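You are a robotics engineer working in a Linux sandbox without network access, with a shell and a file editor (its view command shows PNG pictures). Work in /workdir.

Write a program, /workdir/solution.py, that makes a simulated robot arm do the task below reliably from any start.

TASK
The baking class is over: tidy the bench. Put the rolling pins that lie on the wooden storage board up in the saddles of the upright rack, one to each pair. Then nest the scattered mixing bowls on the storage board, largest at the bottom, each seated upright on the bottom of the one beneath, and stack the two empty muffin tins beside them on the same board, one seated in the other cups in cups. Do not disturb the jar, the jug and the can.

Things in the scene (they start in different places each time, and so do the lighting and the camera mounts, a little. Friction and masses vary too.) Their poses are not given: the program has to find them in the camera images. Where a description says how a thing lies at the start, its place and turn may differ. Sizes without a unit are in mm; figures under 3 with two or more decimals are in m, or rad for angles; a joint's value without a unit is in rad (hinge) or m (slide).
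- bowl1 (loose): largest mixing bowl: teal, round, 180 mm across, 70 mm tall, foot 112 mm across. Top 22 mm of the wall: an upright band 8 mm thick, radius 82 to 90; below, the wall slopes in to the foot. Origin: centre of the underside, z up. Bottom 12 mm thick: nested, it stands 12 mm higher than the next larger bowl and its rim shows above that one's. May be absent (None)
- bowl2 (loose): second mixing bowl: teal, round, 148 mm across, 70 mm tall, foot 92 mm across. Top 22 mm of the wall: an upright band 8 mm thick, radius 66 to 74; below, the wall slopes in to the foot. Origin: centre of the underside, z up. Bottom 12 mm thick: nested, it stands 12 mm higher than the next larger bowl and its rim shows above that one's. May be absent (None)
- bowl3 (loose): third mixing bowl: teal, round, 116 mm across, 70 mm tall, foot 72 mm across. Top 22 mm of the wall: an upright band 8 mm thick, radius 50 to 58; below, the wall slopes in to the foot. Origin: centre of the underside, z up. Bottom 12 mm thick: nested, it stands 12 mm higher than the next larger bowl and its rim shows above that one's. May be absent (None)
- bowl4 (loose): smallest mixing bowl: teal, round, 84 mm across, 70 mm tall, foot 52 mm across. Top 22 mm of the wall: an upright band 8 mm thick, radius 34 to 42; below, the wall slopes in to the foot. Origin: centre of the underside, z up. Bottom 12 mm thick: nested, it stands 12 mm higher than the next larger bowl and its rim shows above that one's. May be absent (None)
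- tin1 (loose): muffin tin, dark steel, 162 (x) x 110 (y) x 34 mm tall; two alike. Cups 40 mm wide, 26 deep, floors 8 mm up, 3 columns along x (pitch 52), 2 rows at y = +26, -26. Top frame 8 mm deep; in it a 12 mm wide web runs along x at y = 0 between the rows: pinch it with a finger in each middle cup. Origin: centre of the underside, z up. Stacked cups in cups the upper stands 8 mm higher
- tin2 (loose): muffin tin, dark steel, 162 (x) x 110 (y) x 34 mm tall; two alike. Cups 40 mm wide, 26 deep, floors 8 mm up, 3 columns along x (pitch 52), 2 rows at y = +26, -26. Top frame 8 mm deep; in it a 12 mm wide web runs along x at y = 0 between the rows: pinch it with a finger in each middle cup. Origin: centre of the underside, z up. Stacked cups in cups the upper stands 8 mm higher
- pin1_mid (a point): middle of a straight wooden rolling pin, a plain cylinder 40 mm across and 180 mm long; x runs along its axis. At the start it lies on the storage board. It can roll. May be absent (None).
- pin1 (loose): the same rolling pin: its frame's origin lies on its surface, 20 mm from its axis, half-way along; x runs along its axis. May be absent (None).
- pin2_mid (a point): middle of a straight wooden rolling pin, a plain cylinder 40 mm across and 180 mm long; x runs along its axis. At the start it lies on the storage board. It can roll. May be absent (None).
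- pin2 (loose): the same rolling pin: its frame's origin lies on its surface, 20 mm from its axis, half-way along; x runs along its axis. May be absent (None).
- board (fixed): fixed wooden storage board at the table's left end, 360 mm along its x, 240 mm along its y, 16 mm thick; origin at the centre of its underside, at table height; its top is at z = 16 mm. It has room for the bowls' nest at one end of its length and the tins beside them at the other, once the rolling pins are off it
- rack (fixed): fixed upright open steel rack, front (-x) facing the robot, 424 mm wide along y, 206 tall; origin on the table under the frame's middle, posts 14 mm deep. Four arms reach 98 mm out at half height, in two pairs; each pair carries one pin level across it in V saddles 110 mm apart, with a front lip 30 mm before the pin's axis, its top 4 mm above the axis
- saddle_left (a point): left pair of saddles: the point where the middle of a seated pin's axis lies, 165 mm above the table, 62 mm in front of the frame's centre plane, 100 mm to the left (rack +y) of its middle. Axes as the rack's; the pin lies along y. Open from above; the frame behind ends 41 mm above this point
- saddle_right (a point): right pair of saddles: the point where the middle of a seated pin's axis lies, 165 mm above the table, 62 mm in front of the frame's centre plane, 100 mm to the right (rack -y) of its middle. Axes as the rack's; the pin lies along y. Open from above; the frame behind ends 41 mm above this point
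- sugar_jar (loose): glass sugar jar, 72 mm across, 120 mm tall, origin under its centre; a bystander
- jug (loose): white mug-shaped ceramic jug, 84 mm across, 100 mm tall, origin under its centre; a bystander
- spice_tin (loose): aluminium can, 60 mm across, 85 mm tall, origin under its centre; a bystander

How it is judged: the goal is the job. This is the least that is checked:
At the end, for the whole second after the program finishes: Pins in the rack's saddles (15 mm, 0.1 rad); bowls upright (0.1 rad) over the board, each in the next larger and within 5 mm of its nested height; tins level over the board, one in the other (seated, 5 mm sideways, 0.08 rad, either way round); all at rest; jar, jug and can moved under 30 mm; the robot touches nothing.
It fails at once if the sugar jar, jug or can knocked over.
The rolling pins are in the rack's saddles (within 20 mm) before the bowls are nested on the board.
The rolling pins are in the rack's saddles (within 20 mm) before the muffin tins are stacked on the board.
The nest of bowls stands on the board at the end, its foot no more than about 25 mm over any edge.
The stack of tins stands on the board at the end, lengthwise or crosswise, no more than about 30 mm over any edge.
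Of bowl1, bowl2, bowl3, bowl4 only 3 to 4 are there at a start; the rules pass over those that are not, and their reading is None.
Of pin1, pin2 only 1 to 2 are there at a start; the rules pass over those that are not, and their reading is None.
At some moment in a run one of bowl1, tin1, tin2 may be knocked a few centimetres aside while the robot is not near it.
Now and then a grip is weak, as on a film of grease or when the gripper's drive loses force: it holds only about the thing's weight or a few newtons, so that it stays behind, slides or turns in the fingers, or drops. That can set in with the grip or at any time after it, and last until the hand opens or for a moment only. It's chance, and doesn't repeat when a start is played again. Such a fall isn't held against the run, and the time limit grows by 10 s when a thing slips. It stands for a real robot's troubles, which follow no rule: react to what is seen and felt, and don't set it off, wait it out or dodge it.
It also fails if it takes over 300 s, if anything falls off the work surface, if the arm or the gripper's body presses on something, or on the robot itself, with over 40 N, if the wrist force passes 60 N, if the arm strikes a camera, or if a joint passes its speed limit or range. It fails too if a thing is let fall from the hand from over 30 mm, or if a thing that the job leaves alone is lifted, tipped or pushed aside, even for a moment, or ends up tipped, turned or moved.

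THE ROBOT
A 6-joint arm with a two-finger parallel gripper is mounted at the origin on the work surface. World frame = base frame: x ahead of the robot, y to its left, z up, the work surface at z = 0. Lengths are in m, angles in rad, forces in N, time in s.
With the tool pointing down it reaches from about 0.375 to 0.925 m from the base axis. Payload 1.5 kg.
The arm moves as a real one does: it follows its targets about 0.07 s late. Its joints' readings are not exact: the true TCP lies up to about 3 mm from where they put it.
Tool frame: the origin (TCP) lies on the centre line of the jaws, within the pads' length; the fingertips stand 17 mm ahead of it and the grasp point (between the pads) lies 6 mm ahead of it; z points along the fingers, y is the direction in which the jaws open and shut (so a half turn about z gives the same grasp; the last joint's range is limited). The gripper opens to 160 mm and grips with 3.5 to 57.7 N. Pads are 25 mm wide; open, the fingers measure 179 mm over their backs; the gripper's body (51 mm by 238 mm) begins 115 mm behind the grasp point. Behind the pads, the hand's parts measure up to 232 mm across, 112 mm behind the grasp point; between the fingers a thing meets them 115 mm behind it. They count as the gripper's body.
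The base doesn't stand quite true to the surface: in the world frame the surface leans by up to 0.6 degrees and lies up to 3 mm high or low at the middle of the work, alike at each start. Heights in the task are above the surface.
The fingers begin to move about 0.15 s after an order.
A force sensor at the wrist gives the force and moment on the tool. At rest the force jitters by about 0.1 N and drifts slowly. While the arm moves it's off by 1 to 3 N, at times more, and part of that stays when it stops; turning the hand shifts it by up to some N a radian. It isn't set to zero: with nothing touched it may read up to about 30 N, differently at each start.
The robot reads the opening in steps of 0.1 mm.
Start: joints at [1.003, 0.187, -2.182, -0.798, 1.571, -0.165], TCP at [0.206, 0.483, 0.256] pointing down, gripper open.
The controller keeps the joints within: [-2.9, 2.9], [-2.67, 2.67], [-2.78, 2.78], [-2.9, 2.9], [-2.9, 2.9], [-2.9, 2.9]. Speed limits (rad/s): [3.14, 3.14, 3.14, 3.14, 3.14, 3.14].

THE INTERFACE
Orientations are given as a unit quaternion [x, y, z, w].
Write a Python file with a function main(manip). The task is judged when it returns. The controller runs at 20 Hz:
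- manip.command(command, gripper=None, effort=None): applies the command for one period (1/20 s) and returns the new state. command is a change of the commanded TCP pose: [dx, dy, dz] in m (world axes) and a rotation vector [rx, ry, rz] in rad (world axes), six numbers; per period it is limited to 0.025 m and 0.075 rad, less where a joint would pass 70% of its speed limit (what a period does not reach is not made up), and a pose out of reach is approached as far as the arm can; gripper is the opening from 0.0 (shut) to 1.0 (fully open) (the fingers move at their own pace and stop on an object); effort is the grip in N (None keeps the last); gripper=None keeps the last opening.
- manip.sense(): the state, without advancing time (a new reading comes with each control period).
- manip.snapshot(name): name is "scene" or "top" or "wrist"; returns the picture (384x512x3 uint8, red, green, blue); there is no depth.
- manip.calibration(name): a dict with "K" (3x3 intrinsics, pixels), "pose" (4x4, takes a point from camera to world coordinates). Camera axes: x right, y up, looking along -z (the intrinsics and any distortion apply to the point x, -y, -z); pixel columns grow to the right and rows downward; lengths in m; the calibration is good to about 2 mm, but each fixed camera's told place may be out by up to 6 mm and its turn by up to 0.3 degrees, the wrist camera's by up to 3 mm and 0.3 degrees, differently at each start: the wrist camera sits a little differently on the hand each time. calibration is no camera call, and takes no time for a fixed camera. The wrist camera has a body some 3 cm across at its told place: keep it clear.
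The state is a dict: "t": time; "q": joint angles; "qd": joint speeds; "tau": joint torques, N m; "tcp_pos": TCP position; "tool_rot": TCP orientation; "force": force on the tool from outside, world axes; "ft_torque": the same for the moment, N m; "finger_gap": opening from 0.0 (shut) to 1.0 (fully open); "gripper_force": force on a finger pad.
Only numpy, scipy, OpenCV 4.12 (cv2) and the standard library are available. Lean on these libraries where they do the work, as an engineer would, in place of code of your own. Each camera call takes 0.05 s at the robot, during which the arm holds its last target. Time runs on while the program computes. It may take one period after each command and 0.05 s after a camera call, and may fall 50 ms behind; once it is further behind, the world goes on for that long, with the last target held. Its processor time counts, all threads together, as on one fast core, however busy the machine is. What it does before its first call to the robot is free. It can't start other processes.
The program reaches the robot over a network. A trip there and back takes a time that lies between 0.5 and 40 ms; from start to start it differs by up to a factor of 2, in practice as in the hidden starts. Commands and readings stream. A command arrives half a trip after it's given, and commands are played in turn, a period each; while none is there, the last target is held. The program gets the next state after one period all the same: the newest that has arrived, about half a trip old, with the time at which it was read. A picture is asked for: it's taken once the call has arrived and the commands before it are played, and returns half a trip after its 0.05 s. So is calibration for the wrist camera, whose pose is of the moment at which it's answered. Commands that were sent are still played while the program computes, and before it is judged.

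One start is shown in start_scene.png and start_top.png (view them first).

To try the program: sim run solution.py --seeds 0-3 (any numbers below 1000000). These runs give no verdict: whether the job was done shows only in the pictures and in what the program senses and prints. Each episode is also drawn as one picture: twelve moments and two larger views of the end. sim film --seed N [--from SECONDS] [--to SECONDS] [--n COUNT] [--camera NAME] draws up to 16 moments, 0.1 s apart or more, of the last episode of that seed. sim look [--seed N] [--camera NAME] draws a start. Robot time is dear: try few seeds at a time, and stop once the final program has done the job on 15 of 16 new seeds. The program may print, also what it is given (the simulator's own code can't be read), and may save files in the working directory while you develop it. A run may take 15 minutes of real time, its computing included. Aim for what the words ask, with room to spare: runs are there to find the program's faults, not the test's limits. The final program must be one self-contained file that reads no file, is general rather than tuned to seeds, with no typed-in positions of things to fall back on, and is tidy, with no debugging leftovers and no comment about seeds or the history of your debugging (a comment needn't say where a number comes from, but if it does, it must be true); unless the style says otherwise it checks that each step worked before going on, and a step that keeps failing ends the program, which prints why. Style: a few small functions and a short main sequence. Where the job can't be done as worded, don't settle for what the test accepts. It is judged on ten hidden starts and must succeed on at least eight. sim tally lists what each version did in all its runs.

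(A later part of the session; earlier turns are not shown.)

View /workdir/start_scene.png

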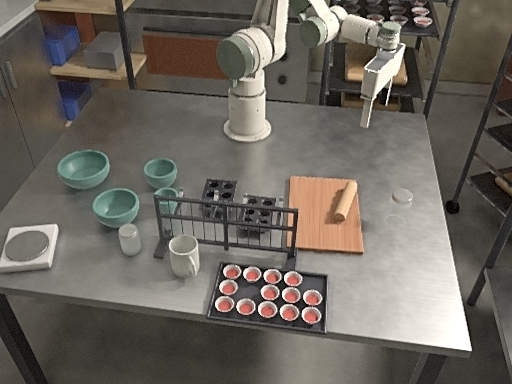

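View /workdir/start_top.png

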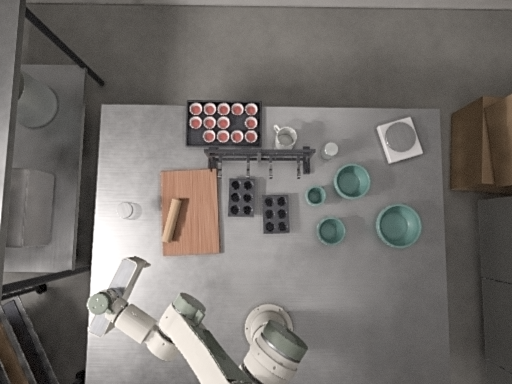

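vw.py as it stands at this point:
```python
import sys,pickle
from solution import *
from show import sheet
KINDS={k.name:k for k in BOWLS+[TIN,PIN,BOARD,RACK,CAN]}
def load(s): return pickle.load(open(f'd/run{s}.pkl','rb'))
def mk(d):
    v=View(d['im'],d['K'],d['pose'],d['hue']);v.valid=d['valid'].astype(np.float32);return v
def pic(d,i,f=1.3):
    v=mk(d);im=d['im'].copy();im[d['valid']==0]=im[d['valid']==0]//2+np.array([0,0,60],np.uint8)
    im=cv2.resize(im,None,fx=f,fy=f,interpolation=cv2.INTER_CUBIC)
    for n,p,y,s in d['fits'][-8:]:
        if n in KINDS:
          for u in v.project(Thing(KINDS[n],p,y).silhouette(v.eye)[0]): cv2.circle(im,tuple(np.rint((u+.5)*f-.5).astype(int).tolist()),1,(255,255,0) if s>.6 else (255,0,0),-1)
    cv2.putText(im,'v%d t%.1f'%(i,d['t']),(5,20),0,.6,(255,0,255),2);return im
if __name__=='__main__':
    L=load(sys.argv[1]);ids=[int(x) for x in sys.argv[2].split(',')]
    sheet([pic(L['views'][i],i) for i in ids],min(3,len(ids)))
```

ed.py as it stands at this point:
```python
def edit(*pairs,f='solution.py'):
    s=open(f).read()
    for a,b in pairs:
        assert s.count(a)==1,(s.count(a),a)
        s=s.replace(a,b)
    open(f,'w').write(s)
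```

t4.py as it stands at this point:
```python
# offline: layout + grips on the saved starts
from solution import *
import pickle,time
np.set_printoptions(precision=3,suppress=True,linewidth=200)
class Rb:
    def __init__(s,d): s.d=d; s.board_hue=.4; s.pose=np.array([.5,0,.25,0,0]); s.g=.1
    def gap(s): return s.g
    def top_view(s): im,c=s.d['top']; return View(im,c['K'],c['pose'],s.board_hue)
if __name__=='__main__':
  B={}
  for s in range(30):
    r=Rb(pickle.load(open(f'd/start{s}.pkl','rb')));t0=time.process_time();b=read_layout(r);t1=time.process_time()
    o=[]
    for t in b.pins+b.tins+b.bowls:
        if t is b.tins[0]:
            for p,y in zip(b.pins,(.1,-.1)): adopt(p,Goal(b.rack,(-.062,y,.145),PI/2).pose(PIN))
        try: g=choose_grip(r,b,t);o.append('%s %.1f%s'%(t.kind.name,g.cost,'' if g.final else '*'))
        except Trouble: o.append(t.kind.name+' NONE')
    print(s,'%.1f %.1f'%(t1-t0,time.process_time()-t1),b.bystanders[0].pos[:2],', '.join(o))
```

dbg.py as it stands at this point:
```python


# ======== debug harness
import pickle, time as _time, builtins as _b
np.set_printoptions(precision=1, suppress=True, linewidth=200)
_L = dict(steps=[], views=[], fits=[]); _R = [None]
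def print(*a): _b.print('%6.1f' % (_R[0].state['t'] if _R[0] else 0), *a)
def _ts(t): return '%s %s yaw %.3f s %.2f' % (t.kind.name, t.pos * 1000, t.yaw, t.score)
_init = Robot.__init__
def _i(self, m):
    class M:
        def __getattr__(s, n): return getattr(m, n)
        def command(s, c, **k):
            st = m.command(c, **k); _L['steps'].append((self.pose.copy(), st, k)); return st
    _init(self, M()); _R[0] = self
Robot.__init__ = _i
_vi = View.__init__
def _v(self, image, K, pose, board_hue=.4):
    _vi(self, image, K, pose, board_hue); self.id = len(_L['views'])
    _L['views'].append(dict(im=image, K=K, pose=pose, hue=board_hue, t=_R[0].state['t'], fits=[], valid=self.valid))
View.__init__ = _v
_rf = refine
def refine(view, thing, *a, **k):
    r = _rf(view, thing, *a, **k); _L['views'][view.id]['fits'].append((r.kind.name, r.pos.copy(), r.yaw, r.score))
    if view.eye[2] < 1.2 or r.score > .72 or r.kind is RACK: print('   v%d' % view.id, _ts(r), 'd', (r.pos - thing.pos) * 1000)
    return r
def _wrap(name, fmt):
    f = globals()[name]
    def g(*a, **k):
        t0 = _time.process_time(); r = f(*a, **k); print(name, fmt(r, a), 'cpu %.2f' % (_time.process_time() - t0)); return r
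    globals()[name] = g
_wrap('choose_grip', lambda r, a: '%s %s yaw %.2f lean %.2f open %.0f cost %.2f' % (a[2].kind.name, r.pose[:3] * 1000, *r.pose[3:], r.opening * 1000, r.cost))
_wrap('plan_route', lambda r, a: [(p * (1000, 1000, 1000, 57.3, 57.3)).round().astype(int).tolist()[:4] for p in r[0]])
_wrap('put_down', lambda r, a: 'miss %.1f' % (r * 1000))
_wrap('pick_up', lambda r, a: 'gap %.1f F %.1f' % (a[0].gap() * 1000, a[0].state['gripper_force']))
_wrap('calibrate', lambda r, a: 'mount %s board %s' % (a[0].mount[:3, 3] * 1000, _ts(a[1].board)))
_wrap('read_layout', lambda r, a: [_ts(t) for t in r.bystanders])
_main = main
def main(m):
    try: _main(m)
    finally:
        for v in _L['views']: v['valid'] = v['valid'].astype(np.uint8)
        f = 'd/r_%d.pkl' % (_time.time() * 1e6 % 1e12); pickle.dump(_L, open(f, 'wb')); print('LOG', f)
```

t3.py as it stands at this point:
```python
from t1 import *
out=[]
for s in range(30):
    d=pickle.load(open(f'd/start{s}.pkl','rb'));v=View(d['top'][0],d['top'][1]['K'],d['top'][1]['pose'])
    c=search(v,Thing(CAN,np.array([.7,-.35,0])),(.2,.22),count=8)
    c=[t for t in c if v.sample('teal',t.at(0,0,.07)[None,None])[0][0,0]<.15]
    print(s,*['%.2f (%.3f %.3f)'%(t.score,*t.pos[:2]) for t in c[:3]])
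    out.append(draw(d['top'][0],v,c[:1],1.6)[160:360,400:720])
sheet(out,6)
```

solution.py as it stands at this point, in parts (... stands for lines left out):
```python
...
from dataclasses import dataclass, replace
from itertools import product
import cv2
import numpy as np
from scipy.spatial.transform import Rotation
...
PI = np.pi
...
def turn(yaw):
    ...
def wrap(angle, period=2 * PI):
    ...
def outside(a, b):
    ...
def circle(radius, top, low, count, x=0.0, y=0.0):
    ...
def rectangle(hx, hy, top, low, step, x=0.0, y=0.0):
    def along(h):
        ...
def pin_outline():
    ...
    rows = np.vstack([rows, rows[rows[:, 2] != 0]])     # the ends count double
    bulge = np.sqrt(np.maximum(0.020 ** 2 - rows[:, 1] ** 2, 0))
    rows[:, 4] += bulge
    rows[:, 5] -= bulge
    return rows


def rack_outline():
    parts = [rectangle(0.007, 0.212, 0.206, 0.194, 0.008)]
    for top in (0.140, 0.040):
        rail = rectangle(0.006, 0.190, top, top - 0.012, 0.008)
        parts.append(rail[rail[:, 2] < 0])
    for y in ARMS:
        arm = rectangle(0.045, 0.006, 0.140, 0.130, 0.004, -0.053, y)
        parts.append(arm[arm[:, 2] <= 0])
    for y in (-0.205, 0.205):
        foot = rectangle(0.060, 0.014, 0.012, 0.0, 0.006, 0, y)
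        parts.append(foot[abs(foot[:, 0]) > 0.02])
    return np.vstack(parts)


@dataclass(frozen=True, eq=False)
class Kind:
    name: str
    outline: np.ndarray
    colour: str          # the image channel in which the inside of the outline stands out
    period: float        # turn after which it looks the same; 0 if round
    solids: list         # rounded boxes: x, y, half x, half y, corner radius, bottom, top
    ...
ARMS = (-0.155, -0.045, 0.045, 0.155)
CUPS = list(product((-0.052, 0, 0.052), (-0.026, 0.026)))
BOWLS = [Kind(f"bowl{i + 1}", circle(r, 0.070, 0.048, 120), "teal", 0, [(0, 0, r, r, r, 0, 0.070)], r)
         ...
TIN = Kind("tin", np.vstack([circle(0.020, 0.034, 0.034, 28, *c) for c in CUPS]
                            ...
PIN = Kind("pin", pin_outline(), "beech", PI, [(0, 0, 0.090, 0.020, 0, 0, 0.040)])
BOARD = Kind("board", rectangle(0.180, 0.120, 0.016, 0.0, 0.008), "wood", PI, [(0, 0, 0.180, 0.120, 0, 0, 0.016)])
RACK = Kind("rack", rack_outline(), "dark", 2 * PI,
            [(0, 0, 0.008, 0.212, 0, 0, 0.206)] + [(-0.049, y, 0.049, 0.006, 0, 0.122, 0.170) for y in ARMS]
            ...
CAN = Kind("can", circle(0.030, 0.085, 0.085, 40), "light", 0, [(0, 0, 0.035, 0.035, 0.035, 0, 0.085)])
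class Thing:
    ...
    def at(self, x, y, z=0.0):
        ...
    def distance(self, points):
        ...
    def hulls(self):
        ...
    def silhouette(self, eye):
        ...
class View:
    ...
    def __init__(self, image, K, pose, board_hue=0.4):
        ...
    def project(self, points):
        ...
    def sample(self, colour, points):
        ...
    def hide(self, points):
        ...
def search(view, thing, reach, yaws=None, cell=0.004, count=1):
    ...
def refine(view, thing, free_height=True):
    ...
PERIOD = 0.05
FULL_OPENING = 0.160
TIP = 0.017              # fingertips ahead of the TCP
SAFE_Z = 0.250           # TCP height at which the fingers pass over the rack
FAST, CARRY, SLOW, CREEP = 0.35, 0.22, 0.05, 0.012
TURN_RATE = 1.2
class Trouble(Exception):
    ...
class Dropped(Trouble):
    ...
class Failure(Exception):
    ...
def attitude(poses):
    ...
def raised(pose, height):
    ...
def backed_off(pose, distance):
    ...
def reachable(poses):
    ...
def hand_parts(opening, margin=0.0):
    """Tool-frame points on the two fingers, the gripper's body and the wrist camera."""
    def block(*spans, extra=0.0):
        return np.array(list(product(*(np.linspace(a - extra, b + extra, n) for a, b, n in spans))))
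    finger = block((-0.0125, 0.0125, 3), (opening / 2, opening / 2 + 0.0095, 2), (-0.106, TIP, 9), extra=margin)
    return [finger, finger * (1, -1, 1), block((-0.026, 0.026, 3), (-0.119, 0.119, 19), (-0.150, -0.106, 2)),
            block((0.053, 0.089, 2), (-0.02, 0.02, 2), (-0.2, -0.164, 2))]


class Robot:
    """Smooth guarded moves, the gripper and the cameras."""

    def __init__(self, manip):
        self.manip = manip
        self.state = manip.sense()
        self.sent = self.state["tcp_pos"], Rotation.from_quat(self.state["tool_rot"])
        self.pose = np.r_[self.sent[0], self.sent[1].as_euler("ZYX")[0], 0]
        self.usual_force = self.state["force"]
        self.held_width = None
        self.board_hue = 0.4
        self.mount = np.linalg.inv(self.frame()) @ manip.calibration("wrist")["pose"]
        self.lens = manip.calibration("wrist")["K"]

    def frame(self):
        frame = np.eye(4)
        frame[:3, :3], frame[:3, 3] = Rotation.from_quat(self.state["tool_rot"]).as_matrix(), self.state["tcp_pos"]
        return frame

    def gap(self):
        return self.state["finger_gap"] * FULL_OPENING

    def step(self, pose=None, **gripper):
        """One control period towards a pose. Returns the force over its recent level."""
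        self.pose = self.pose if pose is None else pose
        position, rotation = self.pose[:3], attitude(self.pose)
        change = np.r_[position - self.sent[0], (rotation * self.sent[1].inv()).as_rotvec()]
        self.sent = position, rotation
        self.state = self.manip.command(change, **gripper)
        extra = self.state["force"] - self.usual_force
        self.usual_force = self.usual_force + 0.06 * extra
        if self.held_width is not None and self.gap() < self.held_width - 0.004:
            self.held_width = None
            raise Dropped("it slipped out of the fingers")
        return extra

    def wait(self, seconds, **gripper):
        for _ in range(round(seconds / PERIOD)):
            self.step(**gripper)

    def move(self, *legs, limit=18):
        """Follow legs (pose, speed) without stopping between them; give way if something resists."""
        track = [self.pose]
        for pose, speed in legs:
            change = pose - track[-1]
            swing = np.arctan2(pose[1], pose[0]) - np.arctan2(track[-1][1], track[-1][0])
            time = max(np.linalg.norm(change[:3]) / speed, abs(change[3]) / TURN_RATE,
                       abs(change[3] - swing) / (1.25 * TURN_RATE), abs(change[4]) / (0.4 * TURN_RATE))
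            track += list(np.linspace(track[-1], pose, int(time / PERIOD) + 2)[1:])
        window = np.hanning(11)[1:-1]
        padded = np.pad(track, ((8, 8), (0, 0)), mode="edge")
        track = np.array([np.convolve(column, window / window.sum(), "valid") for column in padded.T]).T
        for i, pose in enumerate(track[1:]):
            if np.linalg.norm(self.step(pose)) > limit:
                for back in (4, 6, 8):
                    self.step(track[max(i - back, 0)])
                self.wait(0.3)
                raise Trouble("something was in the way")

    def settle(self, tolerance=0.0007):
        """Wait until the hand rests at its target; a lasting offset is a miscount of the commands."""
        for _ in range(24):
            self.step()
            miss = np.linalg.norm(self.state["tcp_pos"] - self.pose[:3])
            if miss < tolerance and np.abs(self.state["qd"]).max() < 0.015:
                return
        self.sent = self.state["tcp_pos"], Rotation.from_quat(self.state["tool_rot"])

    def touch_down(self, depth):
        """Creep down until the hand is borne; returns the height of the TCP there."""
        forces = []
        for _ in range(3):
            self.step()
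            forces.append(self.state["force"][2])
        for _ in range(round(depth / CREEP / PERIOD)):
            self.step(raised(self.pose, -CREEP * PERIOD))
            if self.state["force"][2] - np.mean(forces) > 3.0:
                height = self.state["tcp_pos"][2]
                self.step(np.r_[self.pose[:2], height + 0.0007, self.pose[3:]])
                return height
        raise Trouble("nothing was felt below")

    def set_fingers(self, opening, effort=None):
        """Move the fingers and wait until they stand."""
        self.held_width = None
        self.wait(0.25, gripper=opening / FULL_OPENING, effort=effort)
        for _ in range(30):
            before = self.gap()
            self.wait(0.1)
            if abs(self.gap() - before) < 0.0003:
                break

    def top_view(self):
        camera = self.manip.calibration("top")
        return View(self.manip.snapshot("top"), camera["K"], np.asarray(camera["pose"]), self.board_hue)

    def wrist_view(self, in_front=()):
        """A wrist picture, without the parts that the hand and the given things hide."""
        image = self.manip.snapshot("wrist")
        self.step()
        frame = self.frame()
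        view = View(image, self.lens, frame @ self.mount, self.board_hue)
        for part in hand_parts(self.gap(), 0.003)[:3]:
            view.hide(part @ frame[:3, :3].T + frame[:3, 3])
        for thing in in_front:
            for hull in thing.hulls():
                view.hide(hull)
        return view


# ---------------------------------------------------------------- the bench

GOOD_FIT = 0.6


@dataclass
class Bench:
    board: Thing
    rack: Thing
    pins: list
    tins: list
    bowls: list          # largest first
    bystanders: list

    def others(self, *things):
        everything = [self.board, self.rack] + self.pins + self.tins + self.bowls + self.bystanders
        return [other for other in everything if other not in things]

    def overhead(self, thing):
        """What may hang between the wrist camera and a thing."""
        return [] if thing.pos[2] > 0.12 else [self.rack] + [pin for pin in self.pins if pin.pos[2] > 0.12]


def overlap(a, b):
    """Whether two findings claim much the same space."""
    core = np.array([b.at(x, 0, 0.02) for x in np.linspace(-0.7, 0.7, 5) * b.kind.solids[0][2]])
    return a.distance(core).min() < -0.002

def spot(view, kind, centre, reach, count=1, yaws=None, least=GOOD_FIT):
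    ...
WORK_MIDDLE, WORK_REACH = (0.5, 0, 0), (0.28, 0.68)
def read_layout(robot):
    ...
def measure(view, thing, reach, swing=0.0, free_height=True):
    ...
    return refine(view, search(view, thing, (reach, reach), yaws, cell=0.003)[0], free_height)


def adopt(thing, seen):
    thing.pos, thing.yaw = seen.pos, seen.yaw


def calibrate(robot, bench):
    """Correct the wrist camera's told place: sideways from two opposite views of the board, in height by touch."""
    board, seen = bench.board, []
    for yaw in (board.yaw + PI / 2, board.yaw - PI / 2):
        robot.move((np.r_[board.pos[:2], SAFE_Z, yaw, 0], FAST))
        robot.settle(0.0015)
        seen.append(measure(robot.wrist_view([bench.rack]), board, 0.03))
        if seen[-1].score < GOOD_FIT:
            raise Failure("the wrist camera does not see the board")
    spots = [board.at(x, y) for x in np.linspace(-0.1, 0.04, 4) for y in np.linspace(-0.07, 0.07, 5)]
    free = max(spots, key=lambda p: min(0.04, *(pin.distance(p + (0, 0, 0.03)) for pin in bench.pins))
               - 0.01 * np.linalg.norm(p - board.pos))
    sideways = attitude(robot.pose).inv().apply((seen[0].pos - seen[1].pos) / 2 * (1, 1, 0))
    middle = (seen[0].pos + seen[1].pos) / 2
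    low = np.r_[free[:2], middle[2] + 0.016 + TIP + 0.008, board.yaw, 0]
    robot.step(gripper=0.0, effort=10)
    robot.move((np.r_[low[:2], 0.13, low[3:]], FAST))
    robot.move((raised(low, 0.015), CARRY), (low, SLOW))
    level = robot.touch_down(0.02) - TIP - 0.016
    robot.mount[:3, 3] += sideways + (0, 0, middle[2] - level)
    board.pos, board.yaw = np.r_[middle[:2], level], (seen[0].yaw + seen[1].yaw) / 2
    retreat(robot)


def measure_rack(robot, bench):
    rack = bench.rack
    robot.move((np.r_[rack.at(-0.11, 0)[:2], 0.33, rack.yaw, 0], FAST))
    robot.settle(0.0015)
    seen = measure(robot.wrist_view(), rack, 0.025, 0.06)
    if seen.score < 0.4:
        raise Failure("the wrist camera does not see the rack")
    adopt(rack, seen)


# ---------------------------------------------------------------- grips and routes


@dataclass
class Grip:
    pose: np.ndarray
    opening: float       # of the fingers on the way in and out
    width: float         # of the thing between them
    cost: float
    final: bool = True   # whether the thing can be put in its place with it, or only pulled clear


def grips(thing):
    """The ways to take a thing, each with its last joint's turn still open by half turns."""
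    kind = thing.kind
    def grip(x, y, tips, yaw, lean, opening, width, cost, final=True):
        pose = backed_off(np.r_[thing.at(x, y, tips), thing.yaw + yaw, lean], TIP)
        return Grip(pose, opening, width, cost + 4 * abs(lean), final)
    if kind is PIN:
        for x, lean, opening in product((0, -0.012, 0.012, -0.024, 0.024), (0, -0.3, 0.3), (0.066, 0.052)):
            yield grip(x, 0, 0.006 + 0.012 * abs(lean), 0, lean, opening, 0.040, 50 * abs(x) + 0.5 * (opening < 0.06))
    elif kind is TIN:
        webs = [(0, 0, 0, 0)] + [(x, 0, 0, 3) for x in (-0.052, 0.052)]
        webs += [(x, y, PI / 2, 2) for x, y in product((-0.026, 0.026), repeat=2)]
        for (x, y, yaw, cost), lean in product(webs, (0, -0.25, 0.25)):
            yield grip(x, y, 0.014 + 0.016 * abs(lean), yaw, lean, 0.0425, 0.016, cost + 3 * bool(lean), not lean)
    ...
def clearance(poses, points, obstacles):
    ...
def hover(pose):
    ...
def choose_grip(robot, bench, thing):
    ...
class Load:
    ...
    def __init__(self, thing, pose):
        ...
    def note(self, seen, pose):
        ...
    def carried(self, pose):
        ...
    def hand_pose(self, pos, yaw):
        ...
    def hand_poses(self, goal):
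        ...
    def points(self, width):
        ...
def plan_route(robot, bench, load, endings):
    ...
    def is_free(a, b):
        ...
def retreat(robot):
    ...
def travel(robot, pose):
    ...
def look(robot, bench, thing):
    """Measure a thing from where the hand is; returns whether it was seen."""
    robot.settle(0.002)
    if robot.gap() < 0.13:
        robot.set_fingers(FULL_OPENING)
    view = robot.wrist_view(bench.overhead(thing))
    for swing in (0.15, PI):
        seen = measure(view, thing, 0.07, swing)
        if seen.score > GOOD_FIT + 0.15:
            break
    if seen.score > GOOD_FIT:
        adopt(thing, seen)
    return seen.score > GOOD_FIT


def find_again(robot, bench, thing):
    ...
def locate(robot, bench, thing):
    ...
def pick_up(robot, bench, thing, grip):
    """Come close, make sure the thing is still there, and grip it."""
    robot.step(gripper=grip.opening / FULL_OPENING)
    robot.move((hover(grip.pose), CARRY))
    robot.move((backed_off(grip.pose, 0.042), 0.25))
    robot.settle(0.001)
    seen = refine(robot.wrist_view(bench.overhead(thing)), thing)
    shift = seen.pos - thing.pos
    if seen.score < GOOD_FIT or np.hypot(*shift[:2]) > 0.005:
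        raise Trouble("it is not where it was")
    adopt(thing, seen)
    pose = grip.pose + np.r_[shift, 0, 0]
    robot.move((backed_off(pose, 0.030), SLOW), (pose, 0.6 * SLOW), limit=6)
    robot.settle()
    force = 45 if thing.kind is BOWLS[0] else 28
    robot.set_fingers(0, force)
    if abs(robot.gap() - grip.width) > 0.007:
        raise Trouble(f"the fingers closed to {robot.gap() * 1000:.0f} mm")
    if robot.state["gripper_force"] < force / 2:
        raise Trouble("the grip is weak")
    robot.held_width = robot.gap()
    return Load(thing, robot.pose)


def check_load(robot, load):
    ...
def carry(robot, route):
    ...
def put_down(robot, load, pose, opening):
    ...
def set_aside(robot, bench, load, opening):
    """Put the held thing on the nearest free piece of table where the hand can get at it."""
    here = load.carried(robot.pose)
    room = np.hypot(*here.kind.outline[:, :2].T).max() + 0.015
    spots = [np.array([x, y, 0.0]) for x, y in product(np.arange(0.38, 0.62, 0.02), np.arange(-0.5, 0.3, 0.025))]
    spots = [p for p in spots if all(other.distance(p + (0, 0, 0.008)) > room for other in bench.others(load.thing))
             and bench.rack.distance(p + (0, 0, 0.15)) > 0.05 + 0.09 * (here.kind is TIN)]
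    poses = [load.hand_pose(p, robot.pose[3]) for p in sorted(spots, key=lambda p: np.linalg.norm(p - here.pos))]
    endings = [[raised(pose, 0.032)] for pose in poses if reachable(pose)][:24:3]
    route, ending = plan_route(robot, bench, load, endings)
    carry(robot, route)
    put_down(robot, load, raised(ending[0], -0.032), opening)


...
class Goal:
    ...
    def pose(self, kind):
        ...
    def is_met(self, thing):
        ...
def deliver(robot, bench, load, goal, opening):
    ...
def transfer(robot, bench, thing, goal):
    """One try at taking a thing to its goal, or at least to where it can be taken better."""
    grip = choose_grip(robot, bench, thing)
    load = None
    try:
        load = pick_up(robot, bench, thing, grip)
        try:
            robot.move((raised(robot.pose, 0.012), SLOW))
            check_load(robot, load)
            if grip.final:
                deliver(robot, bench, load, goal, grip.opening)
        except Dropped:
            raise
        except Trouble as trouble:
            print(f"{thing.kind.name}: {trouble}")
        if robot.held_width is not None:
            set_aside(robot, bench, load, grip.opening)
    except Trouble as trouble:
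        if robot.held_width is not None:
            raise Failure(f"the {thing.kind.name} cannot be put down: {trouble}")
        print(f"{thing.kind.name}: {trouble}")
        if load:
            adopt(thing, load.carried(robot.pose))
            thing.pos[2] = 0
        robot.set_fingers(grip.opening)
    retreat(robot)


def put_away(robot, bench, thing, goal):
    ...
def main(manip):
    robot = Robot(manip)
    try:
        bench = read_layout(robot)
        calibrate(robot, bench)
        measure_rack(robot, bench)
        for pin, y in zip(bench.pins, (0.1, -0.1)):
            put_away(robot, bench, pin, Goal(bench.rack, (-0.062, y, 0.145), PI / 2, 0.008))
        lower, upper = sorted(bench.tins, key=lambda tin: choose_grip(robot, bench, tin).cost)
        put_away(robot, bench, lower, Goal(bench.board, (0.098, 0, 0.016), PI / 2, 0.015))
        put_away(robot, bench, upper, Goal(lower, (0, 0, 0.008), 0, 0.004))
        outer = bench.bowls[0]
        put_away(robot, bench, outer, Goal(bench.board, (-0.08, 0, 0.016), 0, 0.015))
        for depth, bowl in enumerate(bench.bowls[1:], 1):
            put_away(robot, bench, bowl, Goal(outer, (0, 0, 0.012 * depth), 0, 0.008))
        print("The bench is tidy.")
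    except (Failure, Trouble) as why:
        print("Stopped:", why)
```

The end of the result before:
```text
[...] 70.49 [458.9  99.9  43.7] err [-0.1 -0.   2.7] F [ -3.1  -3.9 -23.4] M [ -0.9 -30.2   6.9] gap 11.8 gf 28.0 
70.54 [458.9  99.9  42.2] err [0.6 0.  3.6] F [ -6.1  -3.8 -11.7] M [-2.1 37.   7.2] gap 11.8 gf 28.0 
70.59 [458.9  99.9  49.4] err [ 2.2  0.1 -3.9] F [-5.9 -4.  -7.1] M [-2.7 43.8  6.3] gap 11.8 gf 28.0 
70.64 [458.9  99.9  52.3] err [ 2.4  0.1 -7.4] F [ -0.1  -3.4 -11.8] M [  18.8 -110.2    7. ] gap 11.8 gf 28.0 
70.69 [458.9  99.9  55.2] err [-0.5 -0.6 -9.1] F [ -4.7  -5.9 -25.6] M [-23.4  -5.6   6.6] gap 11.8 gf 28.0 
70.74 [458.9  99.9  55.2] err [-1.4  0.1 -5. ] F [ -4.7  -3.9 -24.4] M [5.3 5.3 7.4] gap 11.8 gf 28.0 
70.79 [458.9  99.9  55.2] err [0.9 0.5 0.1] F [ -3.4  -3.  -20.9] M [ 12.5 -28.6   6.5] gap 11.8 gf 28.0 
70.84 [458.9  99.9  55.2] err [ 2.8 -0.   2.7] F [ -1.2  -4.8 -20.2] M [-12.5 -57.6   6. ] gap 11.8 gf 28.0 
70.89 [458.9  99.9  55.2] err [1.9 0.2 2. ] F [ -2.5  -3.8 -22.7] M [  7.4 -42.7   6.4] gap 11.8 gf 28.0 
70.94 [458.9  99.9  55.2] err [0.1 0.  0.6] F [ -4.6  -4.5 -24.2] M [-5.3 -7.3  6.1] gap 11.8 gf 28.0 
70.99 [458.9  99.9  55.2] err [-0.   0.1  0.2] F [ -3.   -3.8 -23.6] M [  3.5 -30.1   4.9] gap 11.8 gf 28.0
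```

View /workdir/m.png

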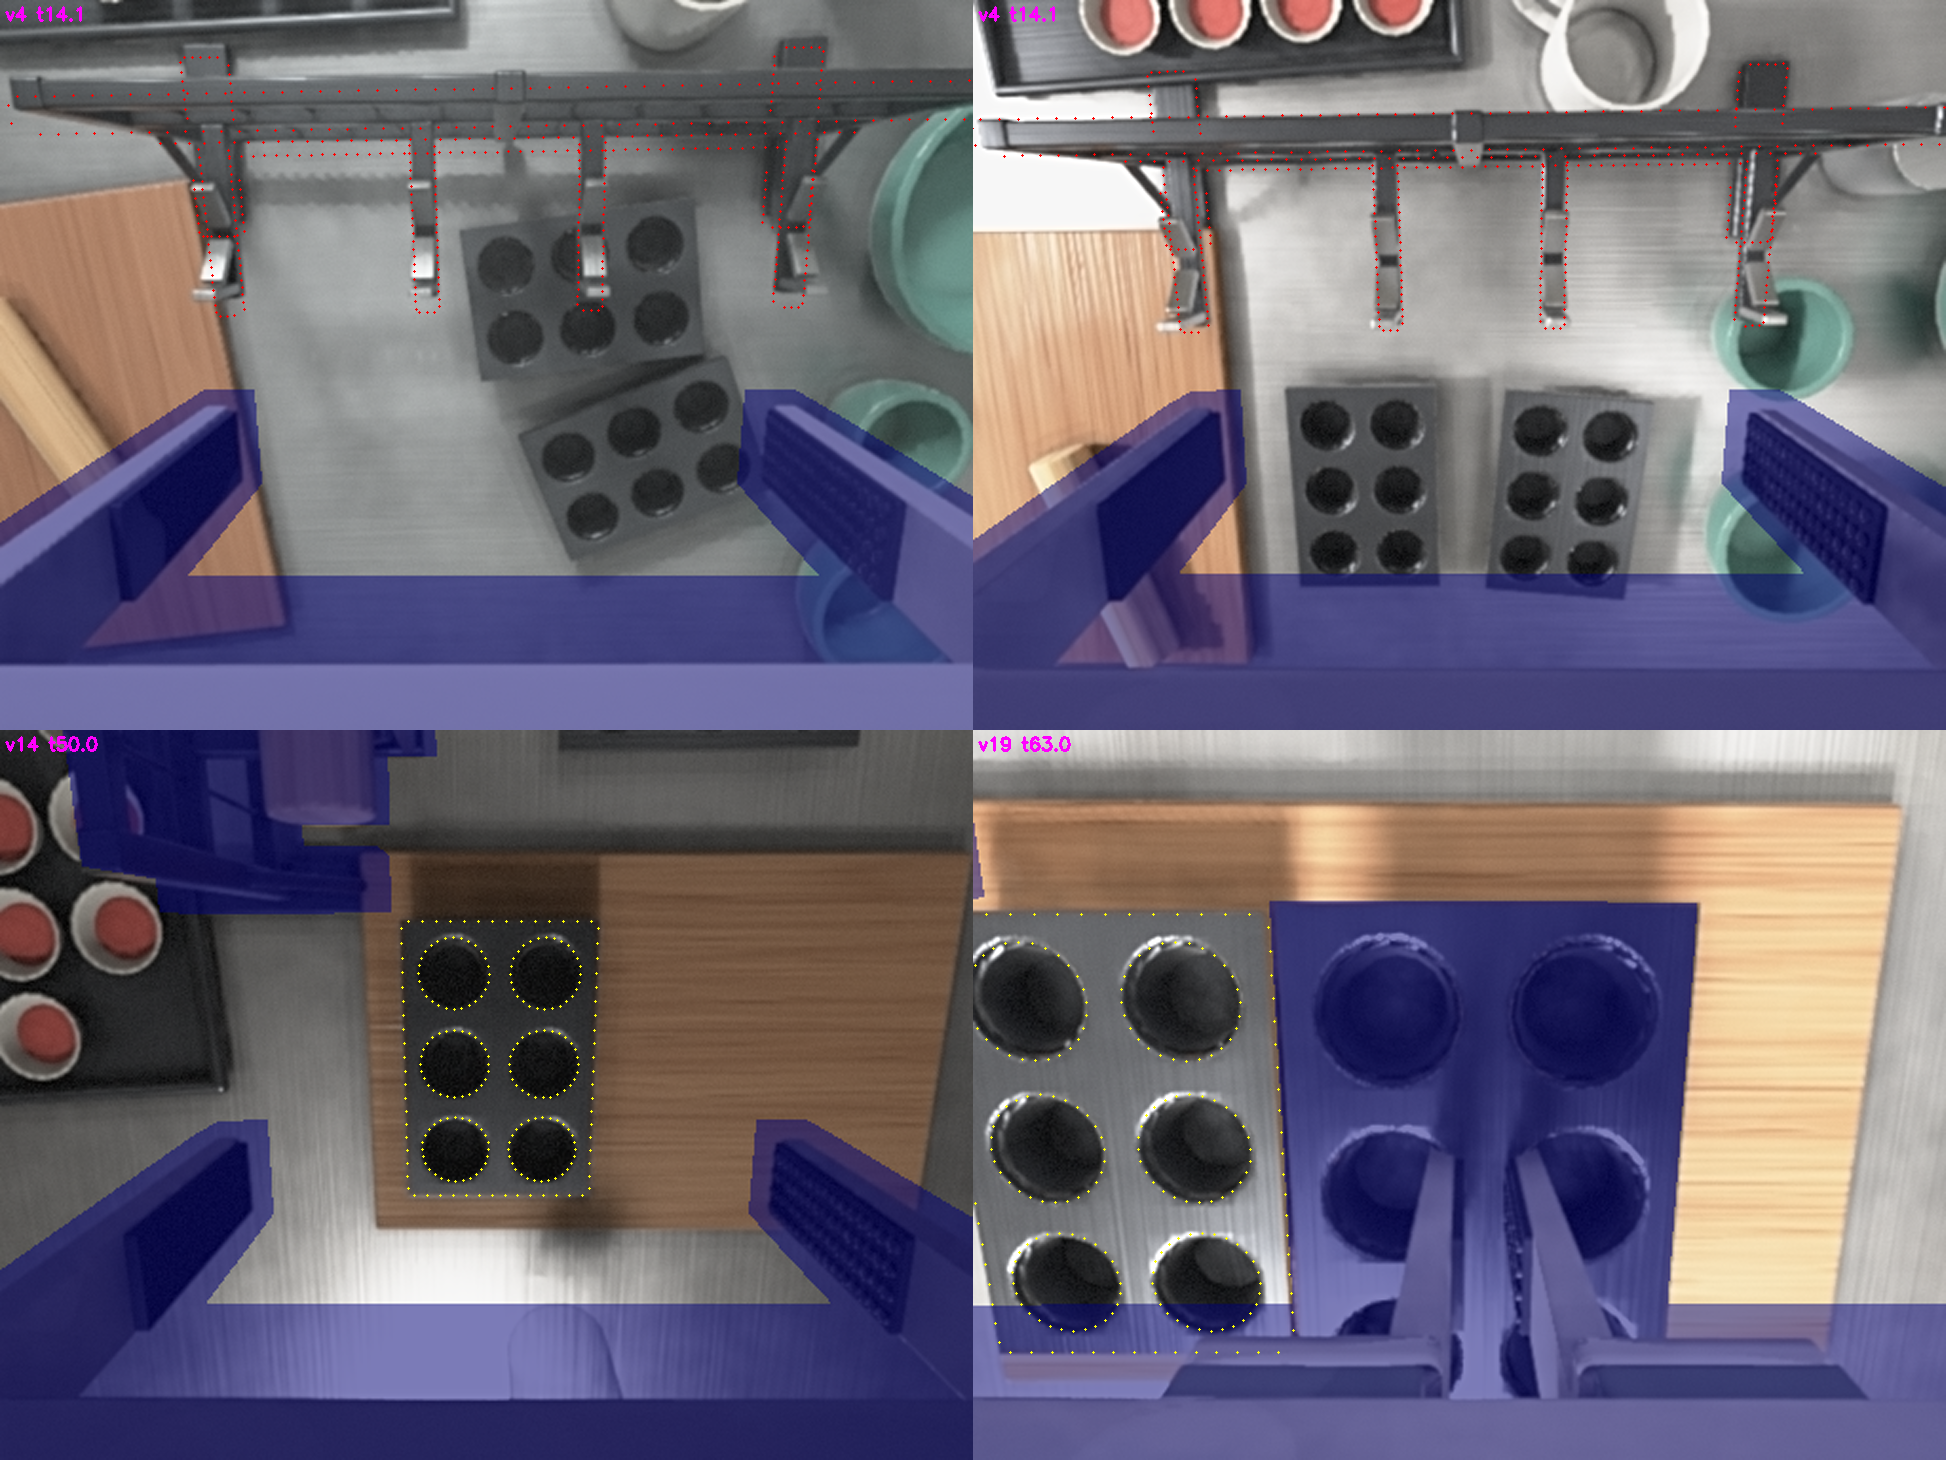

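```bash
cd /workdir; cat > t5.py <<'E'
from vw import *
np.set_printoptions(precision=1,suppress=True,linewidth=200)
sh,_=pickle.load(open('d/p1_223882104.pkl','rb'))
M=load(1);L=load(2)
def pv(k):
    P=sh[k][2]['pose'].copy();s=sh[k][3];P[:3,3]+=Rotation.from_quat(s['tool_rot']).apply([.0015,.0016,-.0027]);return View(sh[k][1],sh[k][2]['K'],P),sh[k][1]
views=[(mk(M['views'][4]),M['views'][4]['im'],(.7075,.0408,0.0005,0.0)),(*pv(10),(.7075,.0408,.0005,0)),(*pv(5),(.7075,.0408,.0005,0)),(mk(L['views'][4]),L['views'][4]['im'],(.7148,.047,.0006,.02))]
def boxes():
    yield (0,0,.006,.212,.192,.204)
    yield (0,0,.006,.2,.128,.140)
    yield (0,0,.006,.2,.024,.036)
    for y in ARMS: yield (-.049,y,.049,.006,.128,.140)
    for y in (-.205,.205): yield (0,y,.06,.014,0,.012); yield(0,y,.007,.007,0,.206)
out=[]
for v,im,p in views:
    f=3.8;im=cv2.resize(im,None,fx=f,fy=f,interpolation=cv2.INTER_CUBIC);t=Thing(RACK,np.array(p[:3]),p[3])
    for x,y,hx,hy,a,b in boxes():
        C=list(product((x-hx,x+hx),(y-hy,y+hy),(a,b)));U=(v.project(np.array([t.at(*c) for c in C]))+.5)*f-.5
        for i in range(8):
            for k in (1,2,4):
                if not i&k: cv2.line(im,tuple(U[i].round().astype(int).tolist()),tuple(U[i|k].round().astype(int).tolist()),(255,60,0),1)
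    out.append(im)
cv2.imwrite('m.png',np.vstack([out[0][100:650],out[1][200:750],out[2][:450],out[3][100:680]])[...,::-1])
E
python3 t5.py
```

View /workdir/m.png

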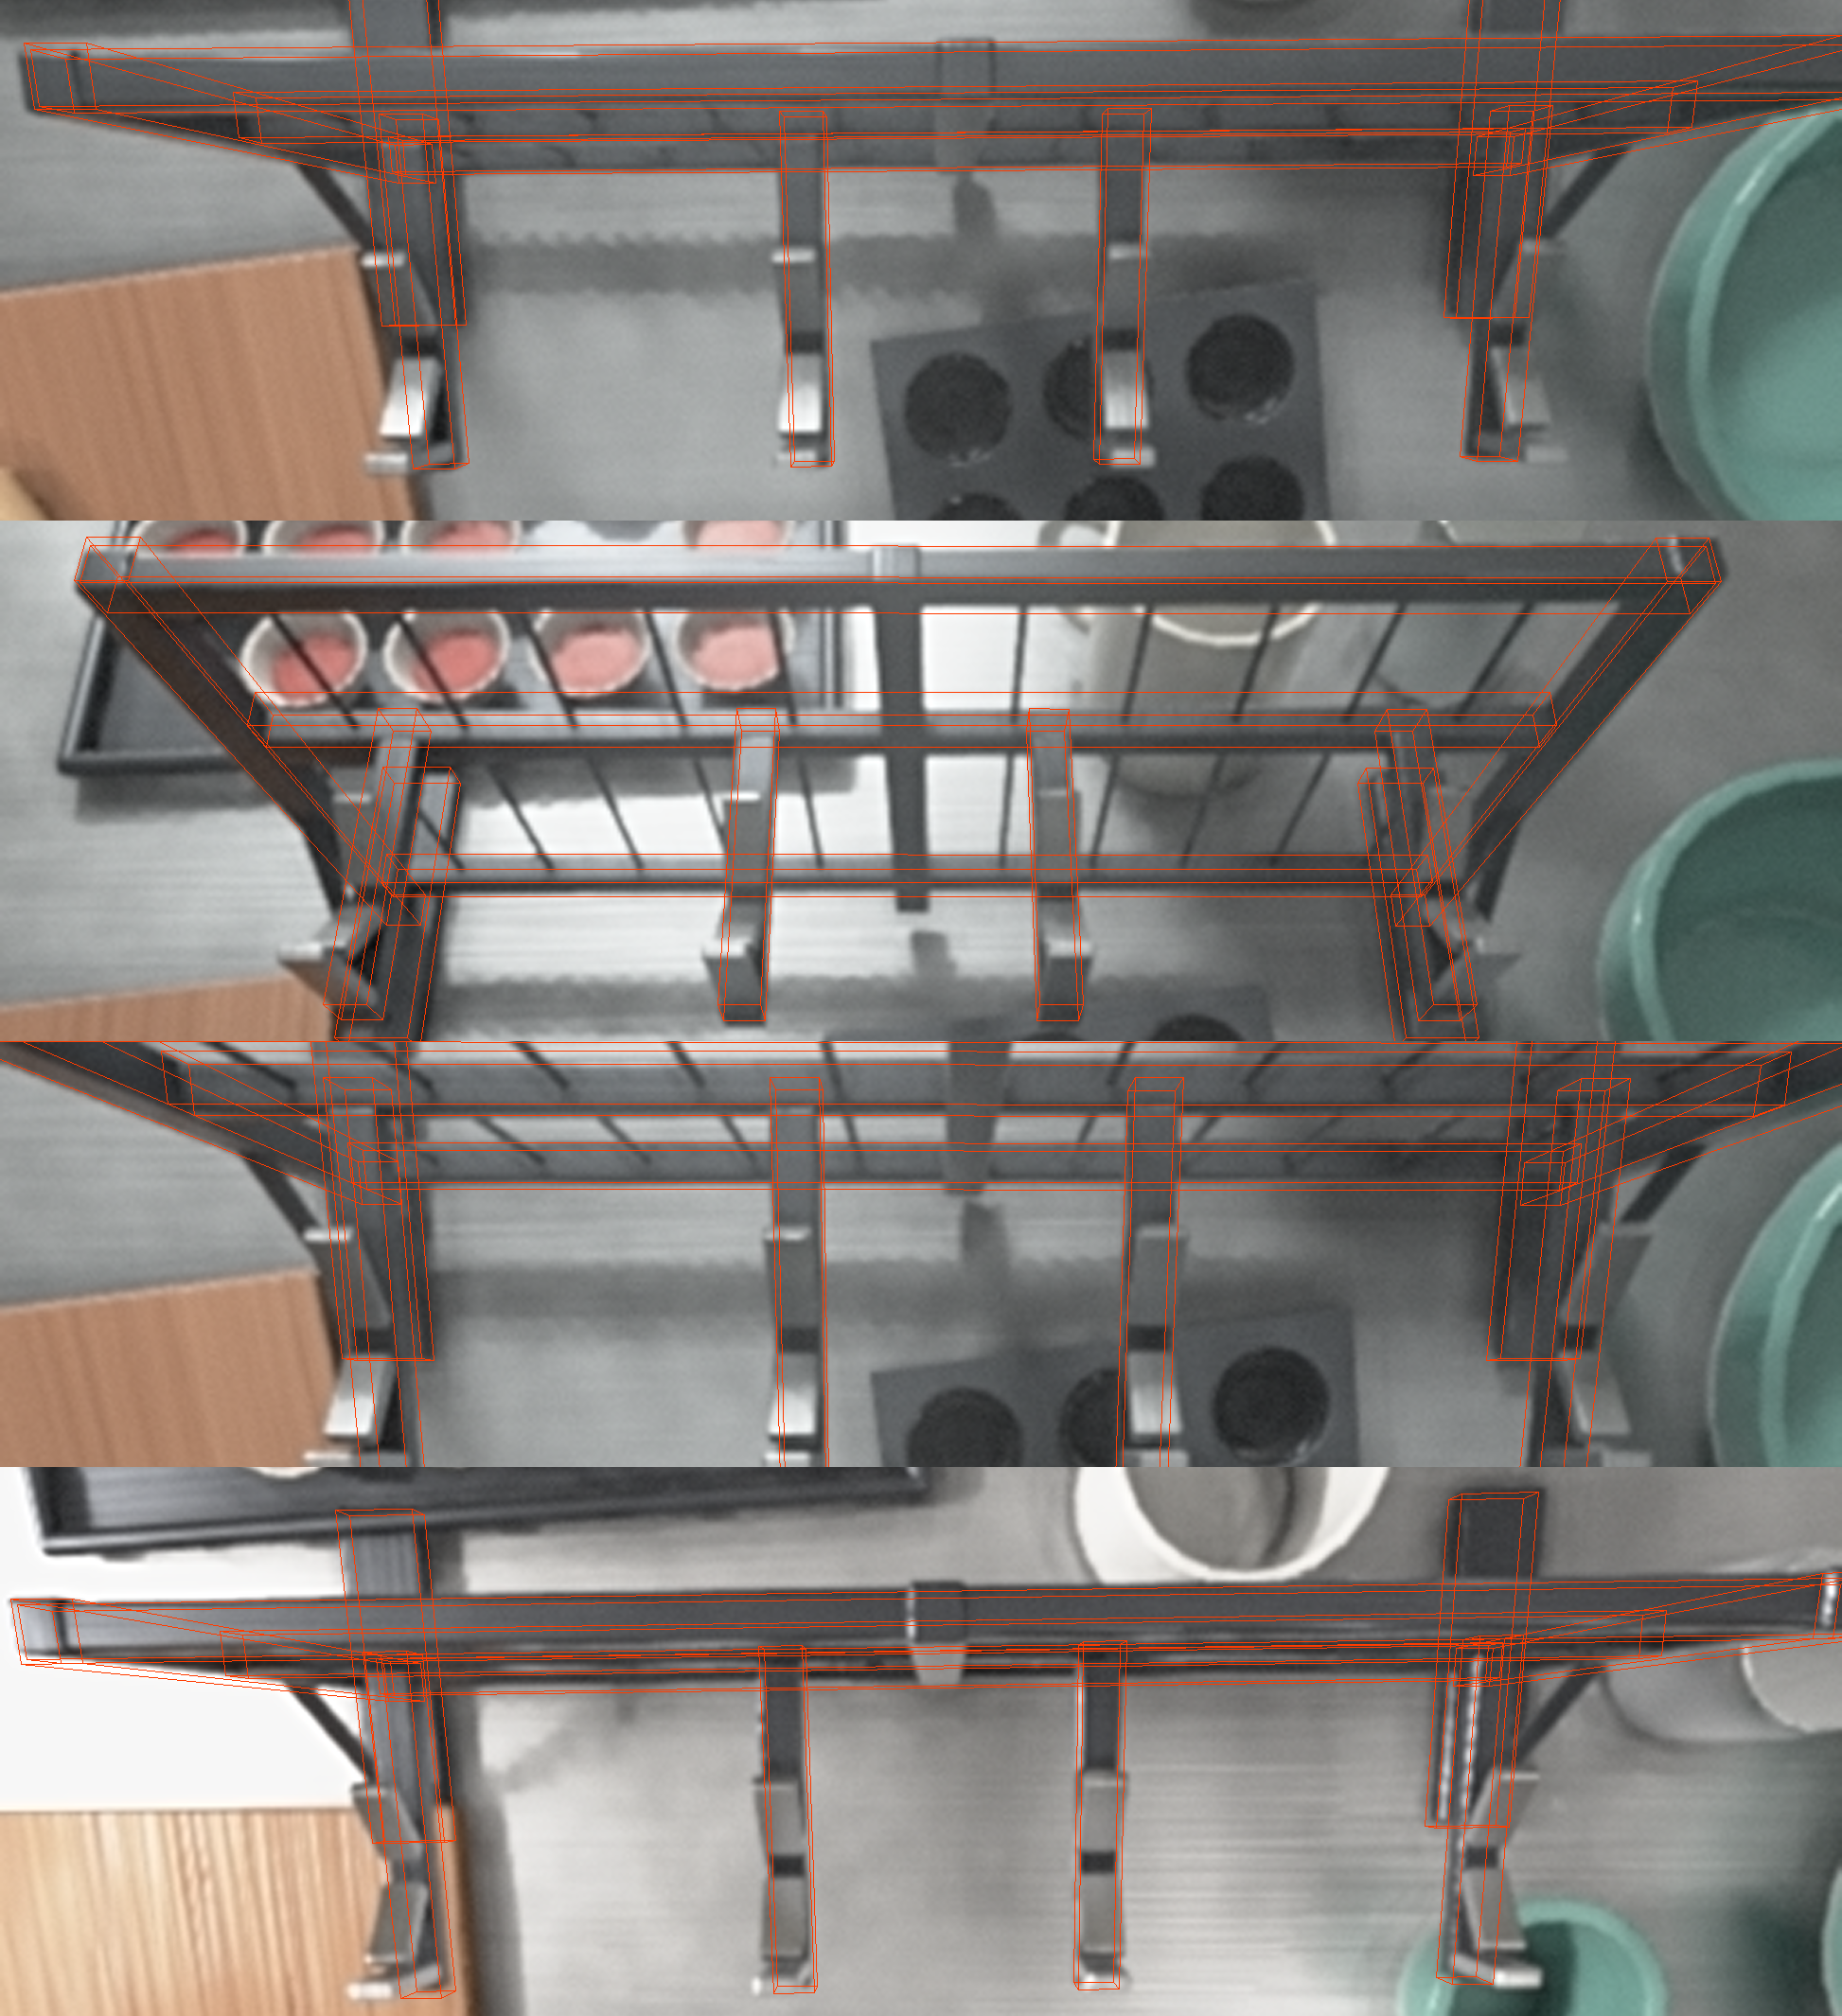

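```bash
cd /workdir; python3 - <<'E'
from ed import edit
s=open('solution.py').read()
a=s.index('def rack_outline');b=s.index('@dataclass(frozen')
s=s[:a]+'''def rack_outline():
    """The edges that show against the table from above and in front: outer rails, arms and feet."""
    top, bottom = rectangle(0.006, 0.212, 0.204, 0.194, 0.006), rectangle(0.006, 0.180, 0.036, 0.026, 0.006)
    parts = [top[top[:, 2] >= 0], bottom[bottom[:, 2] < 0]]
    for y in ARMS:
        arm = rectangle(0.042, 0.006, 0.140, 0.128, 0.005, -0.056, y)
        parts.append(arm[arm[:, 2] <= 0])
    for y in (-0.206, 0.206):
        foot = rectangle(0.060, 0.014, 0.012, 0.0, 0.006, 0, y)
        parts.append(foot[foot[:, 0] > 0.02])
    return np.vstack(parts)


'''+s[b:]
a=s.index('def calibrate');b=s.index('# ---------------------------------------------------------------- grips')
s=s[:a]+'''def calibrate(robot, bench):
    """Correct the wrist camera's told place sideways, from two opposite views of the board."""
    board, seen = bench.board, []
    for yaw in (board.yaw + PI / 2, board.yaw - PI / 2):
        robot.move((np.r_[board.pos[:2], SAFE_Z, yaw, 0], FAST))
        robot.settle(0.0015)
        seen.append(measure(robot.wrist_view([bench.rack]), board, 0.03))
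        if seen[-1].score < GOOD_FIT:
            raise Failure("the wrist camera does not see the board")
    robot.mount[:3, 3] += attitude(robot.pose).inv().apply((seen[0].pos - seen[1].pos) / 2 * (1, 1, 0))
    board.pos, board.yaw = (seen[0].pos + seen[1].pos) / 2, (seen[0].yaw + seen[1].yaw) / 2


def feel_surface(robot, bench):
    """Touch the board twice and the table once: gives the table's plane and the wrist camera's height."""
    board, touched = bench.board, []
    robot.step(gripper=0.0, effort=10)
    across = np.linspace(-0.095, 0.095, 9)
    for thickness, spots, margin in (
            (0.016, [board.at(x, y) for x in (-0.15, -0.12, -0.09) for y in across], 0.03),
            (0.016, [board.at(x, y) for x in (0.13, 0.10, 0.07) for y in across[:2:-1]], 0.03),
            (0.0, [np.r_[turn(a) @ (r, 0), 0] for a in np.arange(-0.8, 0.1, 0.05) for r in (0.41, 0.45, 0.5)], 0.065)):
        free = max(spots, key=lambda p: min(margin, *(other.distance(p + (0, 0, 0.03)) for other in bench.others(board))))
        level = touched[-1][2] if touched else board.pos[2] + 0.003
        low = np.r_[free[:2], level + thickness + TIP + (0.006 if touched and thickness else 0.010), board.yaw, 0]
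        travel(robot, np.r_[low[:2], 0.12, low[3:]])
        robot.move((raised(low, 0.02), CARRY), (low, SLOW))
        touched.append(np.r_[free[:2], robot.touch_down(0.022) - TIP - thickness])
        robot.move((np.r_[low[:2], 0.12, low[3:]], FAST), limit=30)
    touched = np.array(touched)
    bench.plane = np.linalg.solve(np.c_[touched[:, :2], np.ones(3)], touched[:, 2])
    robot.mount[2, 3] += board.pos[2] - bench.level(board.pos)
    for thing in bench.others():
        thing.pos[2] = bench.level(thing.pos) + 0.016 * (thing.kind is PIN)
    retreat(robot)


def measure_rack(robot, bench):
    rack = bench.rack
    travel(robot, np.r_[rack.at(-0.17, 0)[:2], SAFE_Z, rack.yaw, 0])
    robot.move((np.r_[rack.at(-0.12, 0)[:2], 0.34, rack.yaw, 0], FAST))
    robot.settle(0.0015)
    seen = measure(robot.wrist_view(), rack, 0.025, 0.06, free_height=False)
    if seen.score < 0.45:
        raise Failure("the wrist camera does not see the rack")
    adopt(rack, seen)


'''+s[b:]
open('solution.py','w').write(s)
edit(('''    bystanders: list

''','''    bystanders: list
    plane: np.ndarray = None

    def level(self, point):
        """Height of the table under a point."""
        return self.plane @ (point[0], point[1], 1)

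    def at_rest(self, view, seen):
        """A finding fitted again at its exact height, if it stands on the table or the board."""
        for height in (0.0, 0.016):
            z = self.level(seen.pos) + height
            if abs(seen.pos[2] - z) < 0.0045:
                return refine(view, replace(seen, pos=np.r_[seen.pos[:2], z]), free_height=False)
        return seen

'''),
("        seen = measure(view, thing, 0.07, swing)\n","        seen = bench.at_rest(view, measure(view, thing, 0.07, swing))\n"),
("    seen = refine(robot.wrist_view(bench.overhead(thing)), thing)\n","    view = robot.wrist_view(bench.overhead(thing))\n    seen = bench.at_rest(view, refine(view, thing))\n"),
("0.014 + 0.016 * abs(lean), yaw","0.024 - 0.012 * abs(lean), yaw"),
("np.array([x, y, 0.0]) for x, y in product(np.arange(0.38","np.array([x, y, bench.level((x, y))]) for x, y in product(np.arange(0.38"),
("thing.pos[2] = 0\n","thing.pos[2] = bench.level(thing.pos)\n"),
("        calibrate(robot, bench)\n","        calibrate(robot, bench)\n        feel_surface(robot, bench)\n"),
("""    travel(robot, np.r_[rack.at(-0.17, 0)[:2], SAFE_Z, rack.yaw, 0])
    robot.move((np.r_[rack.at(-0.12, 0)[:2], 0.34, rack.yaw, 0], FAST))
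""","""    travel(robot, np.r_[rack.at(-0.12, 0)[:2], 0.34, rack.yaw, 0])
"""),
)
edit(("_wrap('read_layout'","_wrap('feel_surface', lambda r, a: 'mount %s plane %s' % (a[0].mount[:3, 3] * 1000, a[1].plane * 1000))\n_wrap('read_layout'"),f='dbg.py')
E
cat > t6.py <<'E'
from vw import *
from t4 import Rb
np.set_printoptions(precision=1,suppress=True,linewidth=200)
for s,p in ((1,(.697,.048,0)),(2,(.7215,.044,0))):
    v=mk(load(s)['views'][4]);r=measure(v,Thing(RACK,np.array(p),0),.025,.06,False);print(r.pos*1000,r.yaw,r.score)
for s in range(30):
    im,c=pickle.load(open(f'd/start{s}.pkl','rb'))['top'];v=View(im,c['K'],c['pose'])
    c=search(v,Thing(RACK,np.array([.7,0,0])),(.15,.25),np.arange(-.3,.31,.03),count=2);r=refine(v,c[0],False)
    print(s,'%.2f %.2f'%(c[0].score,c[1].score),r.pos*1000,'%.3f %.2f'%(r.yaw,r.score))
E
python3 t6.py
```

```text
[707.3  41.9   0. ] 0.0044195083409615445 0.5673076923076923
[716.6  47.8   0. ] 0.02117665969371031 0.6964856230031949
0 0.40 0.27 [716.9  49.8   0. ] 0.021 0.73
1 0.39 0.29 [696.3  48.3   0. ] -0.001 0.70
2 0.42 0.30 [719.8  44.9   0. ] 0.013 0.75
3 0.56 0.34 [709.9  45.2   0. ] 0.030 0.82
4 0.44 0.31 [706.2  41.    0. ] -0.033 0.76
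5 0.38 0.30 [698.9  37.8   0. ] -0.048 0.70
6 0.48 0.30 [709.9  40.    0. ] 0.015 0.80
7 0.48 0.30 [712.   35.7   0. ] 0.023 0.78
8 0.54 0.30 [712.1  32.6   0. ] -0.015 0.83
9 0.50 0.31 [717.5  50.5   0. ] 0.042 0.82
10 0.51 0.31 [707.8  36.4   0. ] 0.036 0.81
11 0.39 0.32 [694.5  47.6   0. ] -0.033 0.70
12 0.36 0.26 [698.9  51.3   0. ] -0.032 0.66
13 0.42 0.29 [720.8  54.5   0. ] -0.016 0.73
14 0.41 0.26 [697.5  54.1   0. ] -0.024 0.72
15 0.58 0.36 [707.4  37.7   0. ] -0.013 0.84
16 0.41 0.34 [703.4  25.5   0. ] 0.036 0.74
17 0.41 0.25 [695.9  44.7   0. ] 0.010 0.76
18 0.35 0.30 [713.7  45.7   0. ] 0.009 0.69
19 0.47 0.33 [721.  40.   0.] 0.015 0.77
20 0.56 0.33 [705.3  26.    0. ] 0.051 0.81
21 0.51 0.34 [716.  57.   0.] -0.035 0.79
22 0.39 0.31 [706.4  47.9   0. ] 0.030 0.70
23 0.51 0.29 [709.7  44.8   0. ] -0.031 0.79
24 0.46 0.28 [702.9  50.5   0. ] -0.042 0.76
25 0.50 0.34 [693.3  34.6   0. ] 0.035 0.79
26 0.38 0.34 [704.1  42.4   0. ] -0.035 0.69
27 0.51 0.32 [715.4  42.3   0. ] -0.025 0.82
28 0.51 0.34 [670.5 137.7   0. ] 0.050 0.84
29 0.44 0.31 [700.5  31.6   0. ] -0.006 0.77
```

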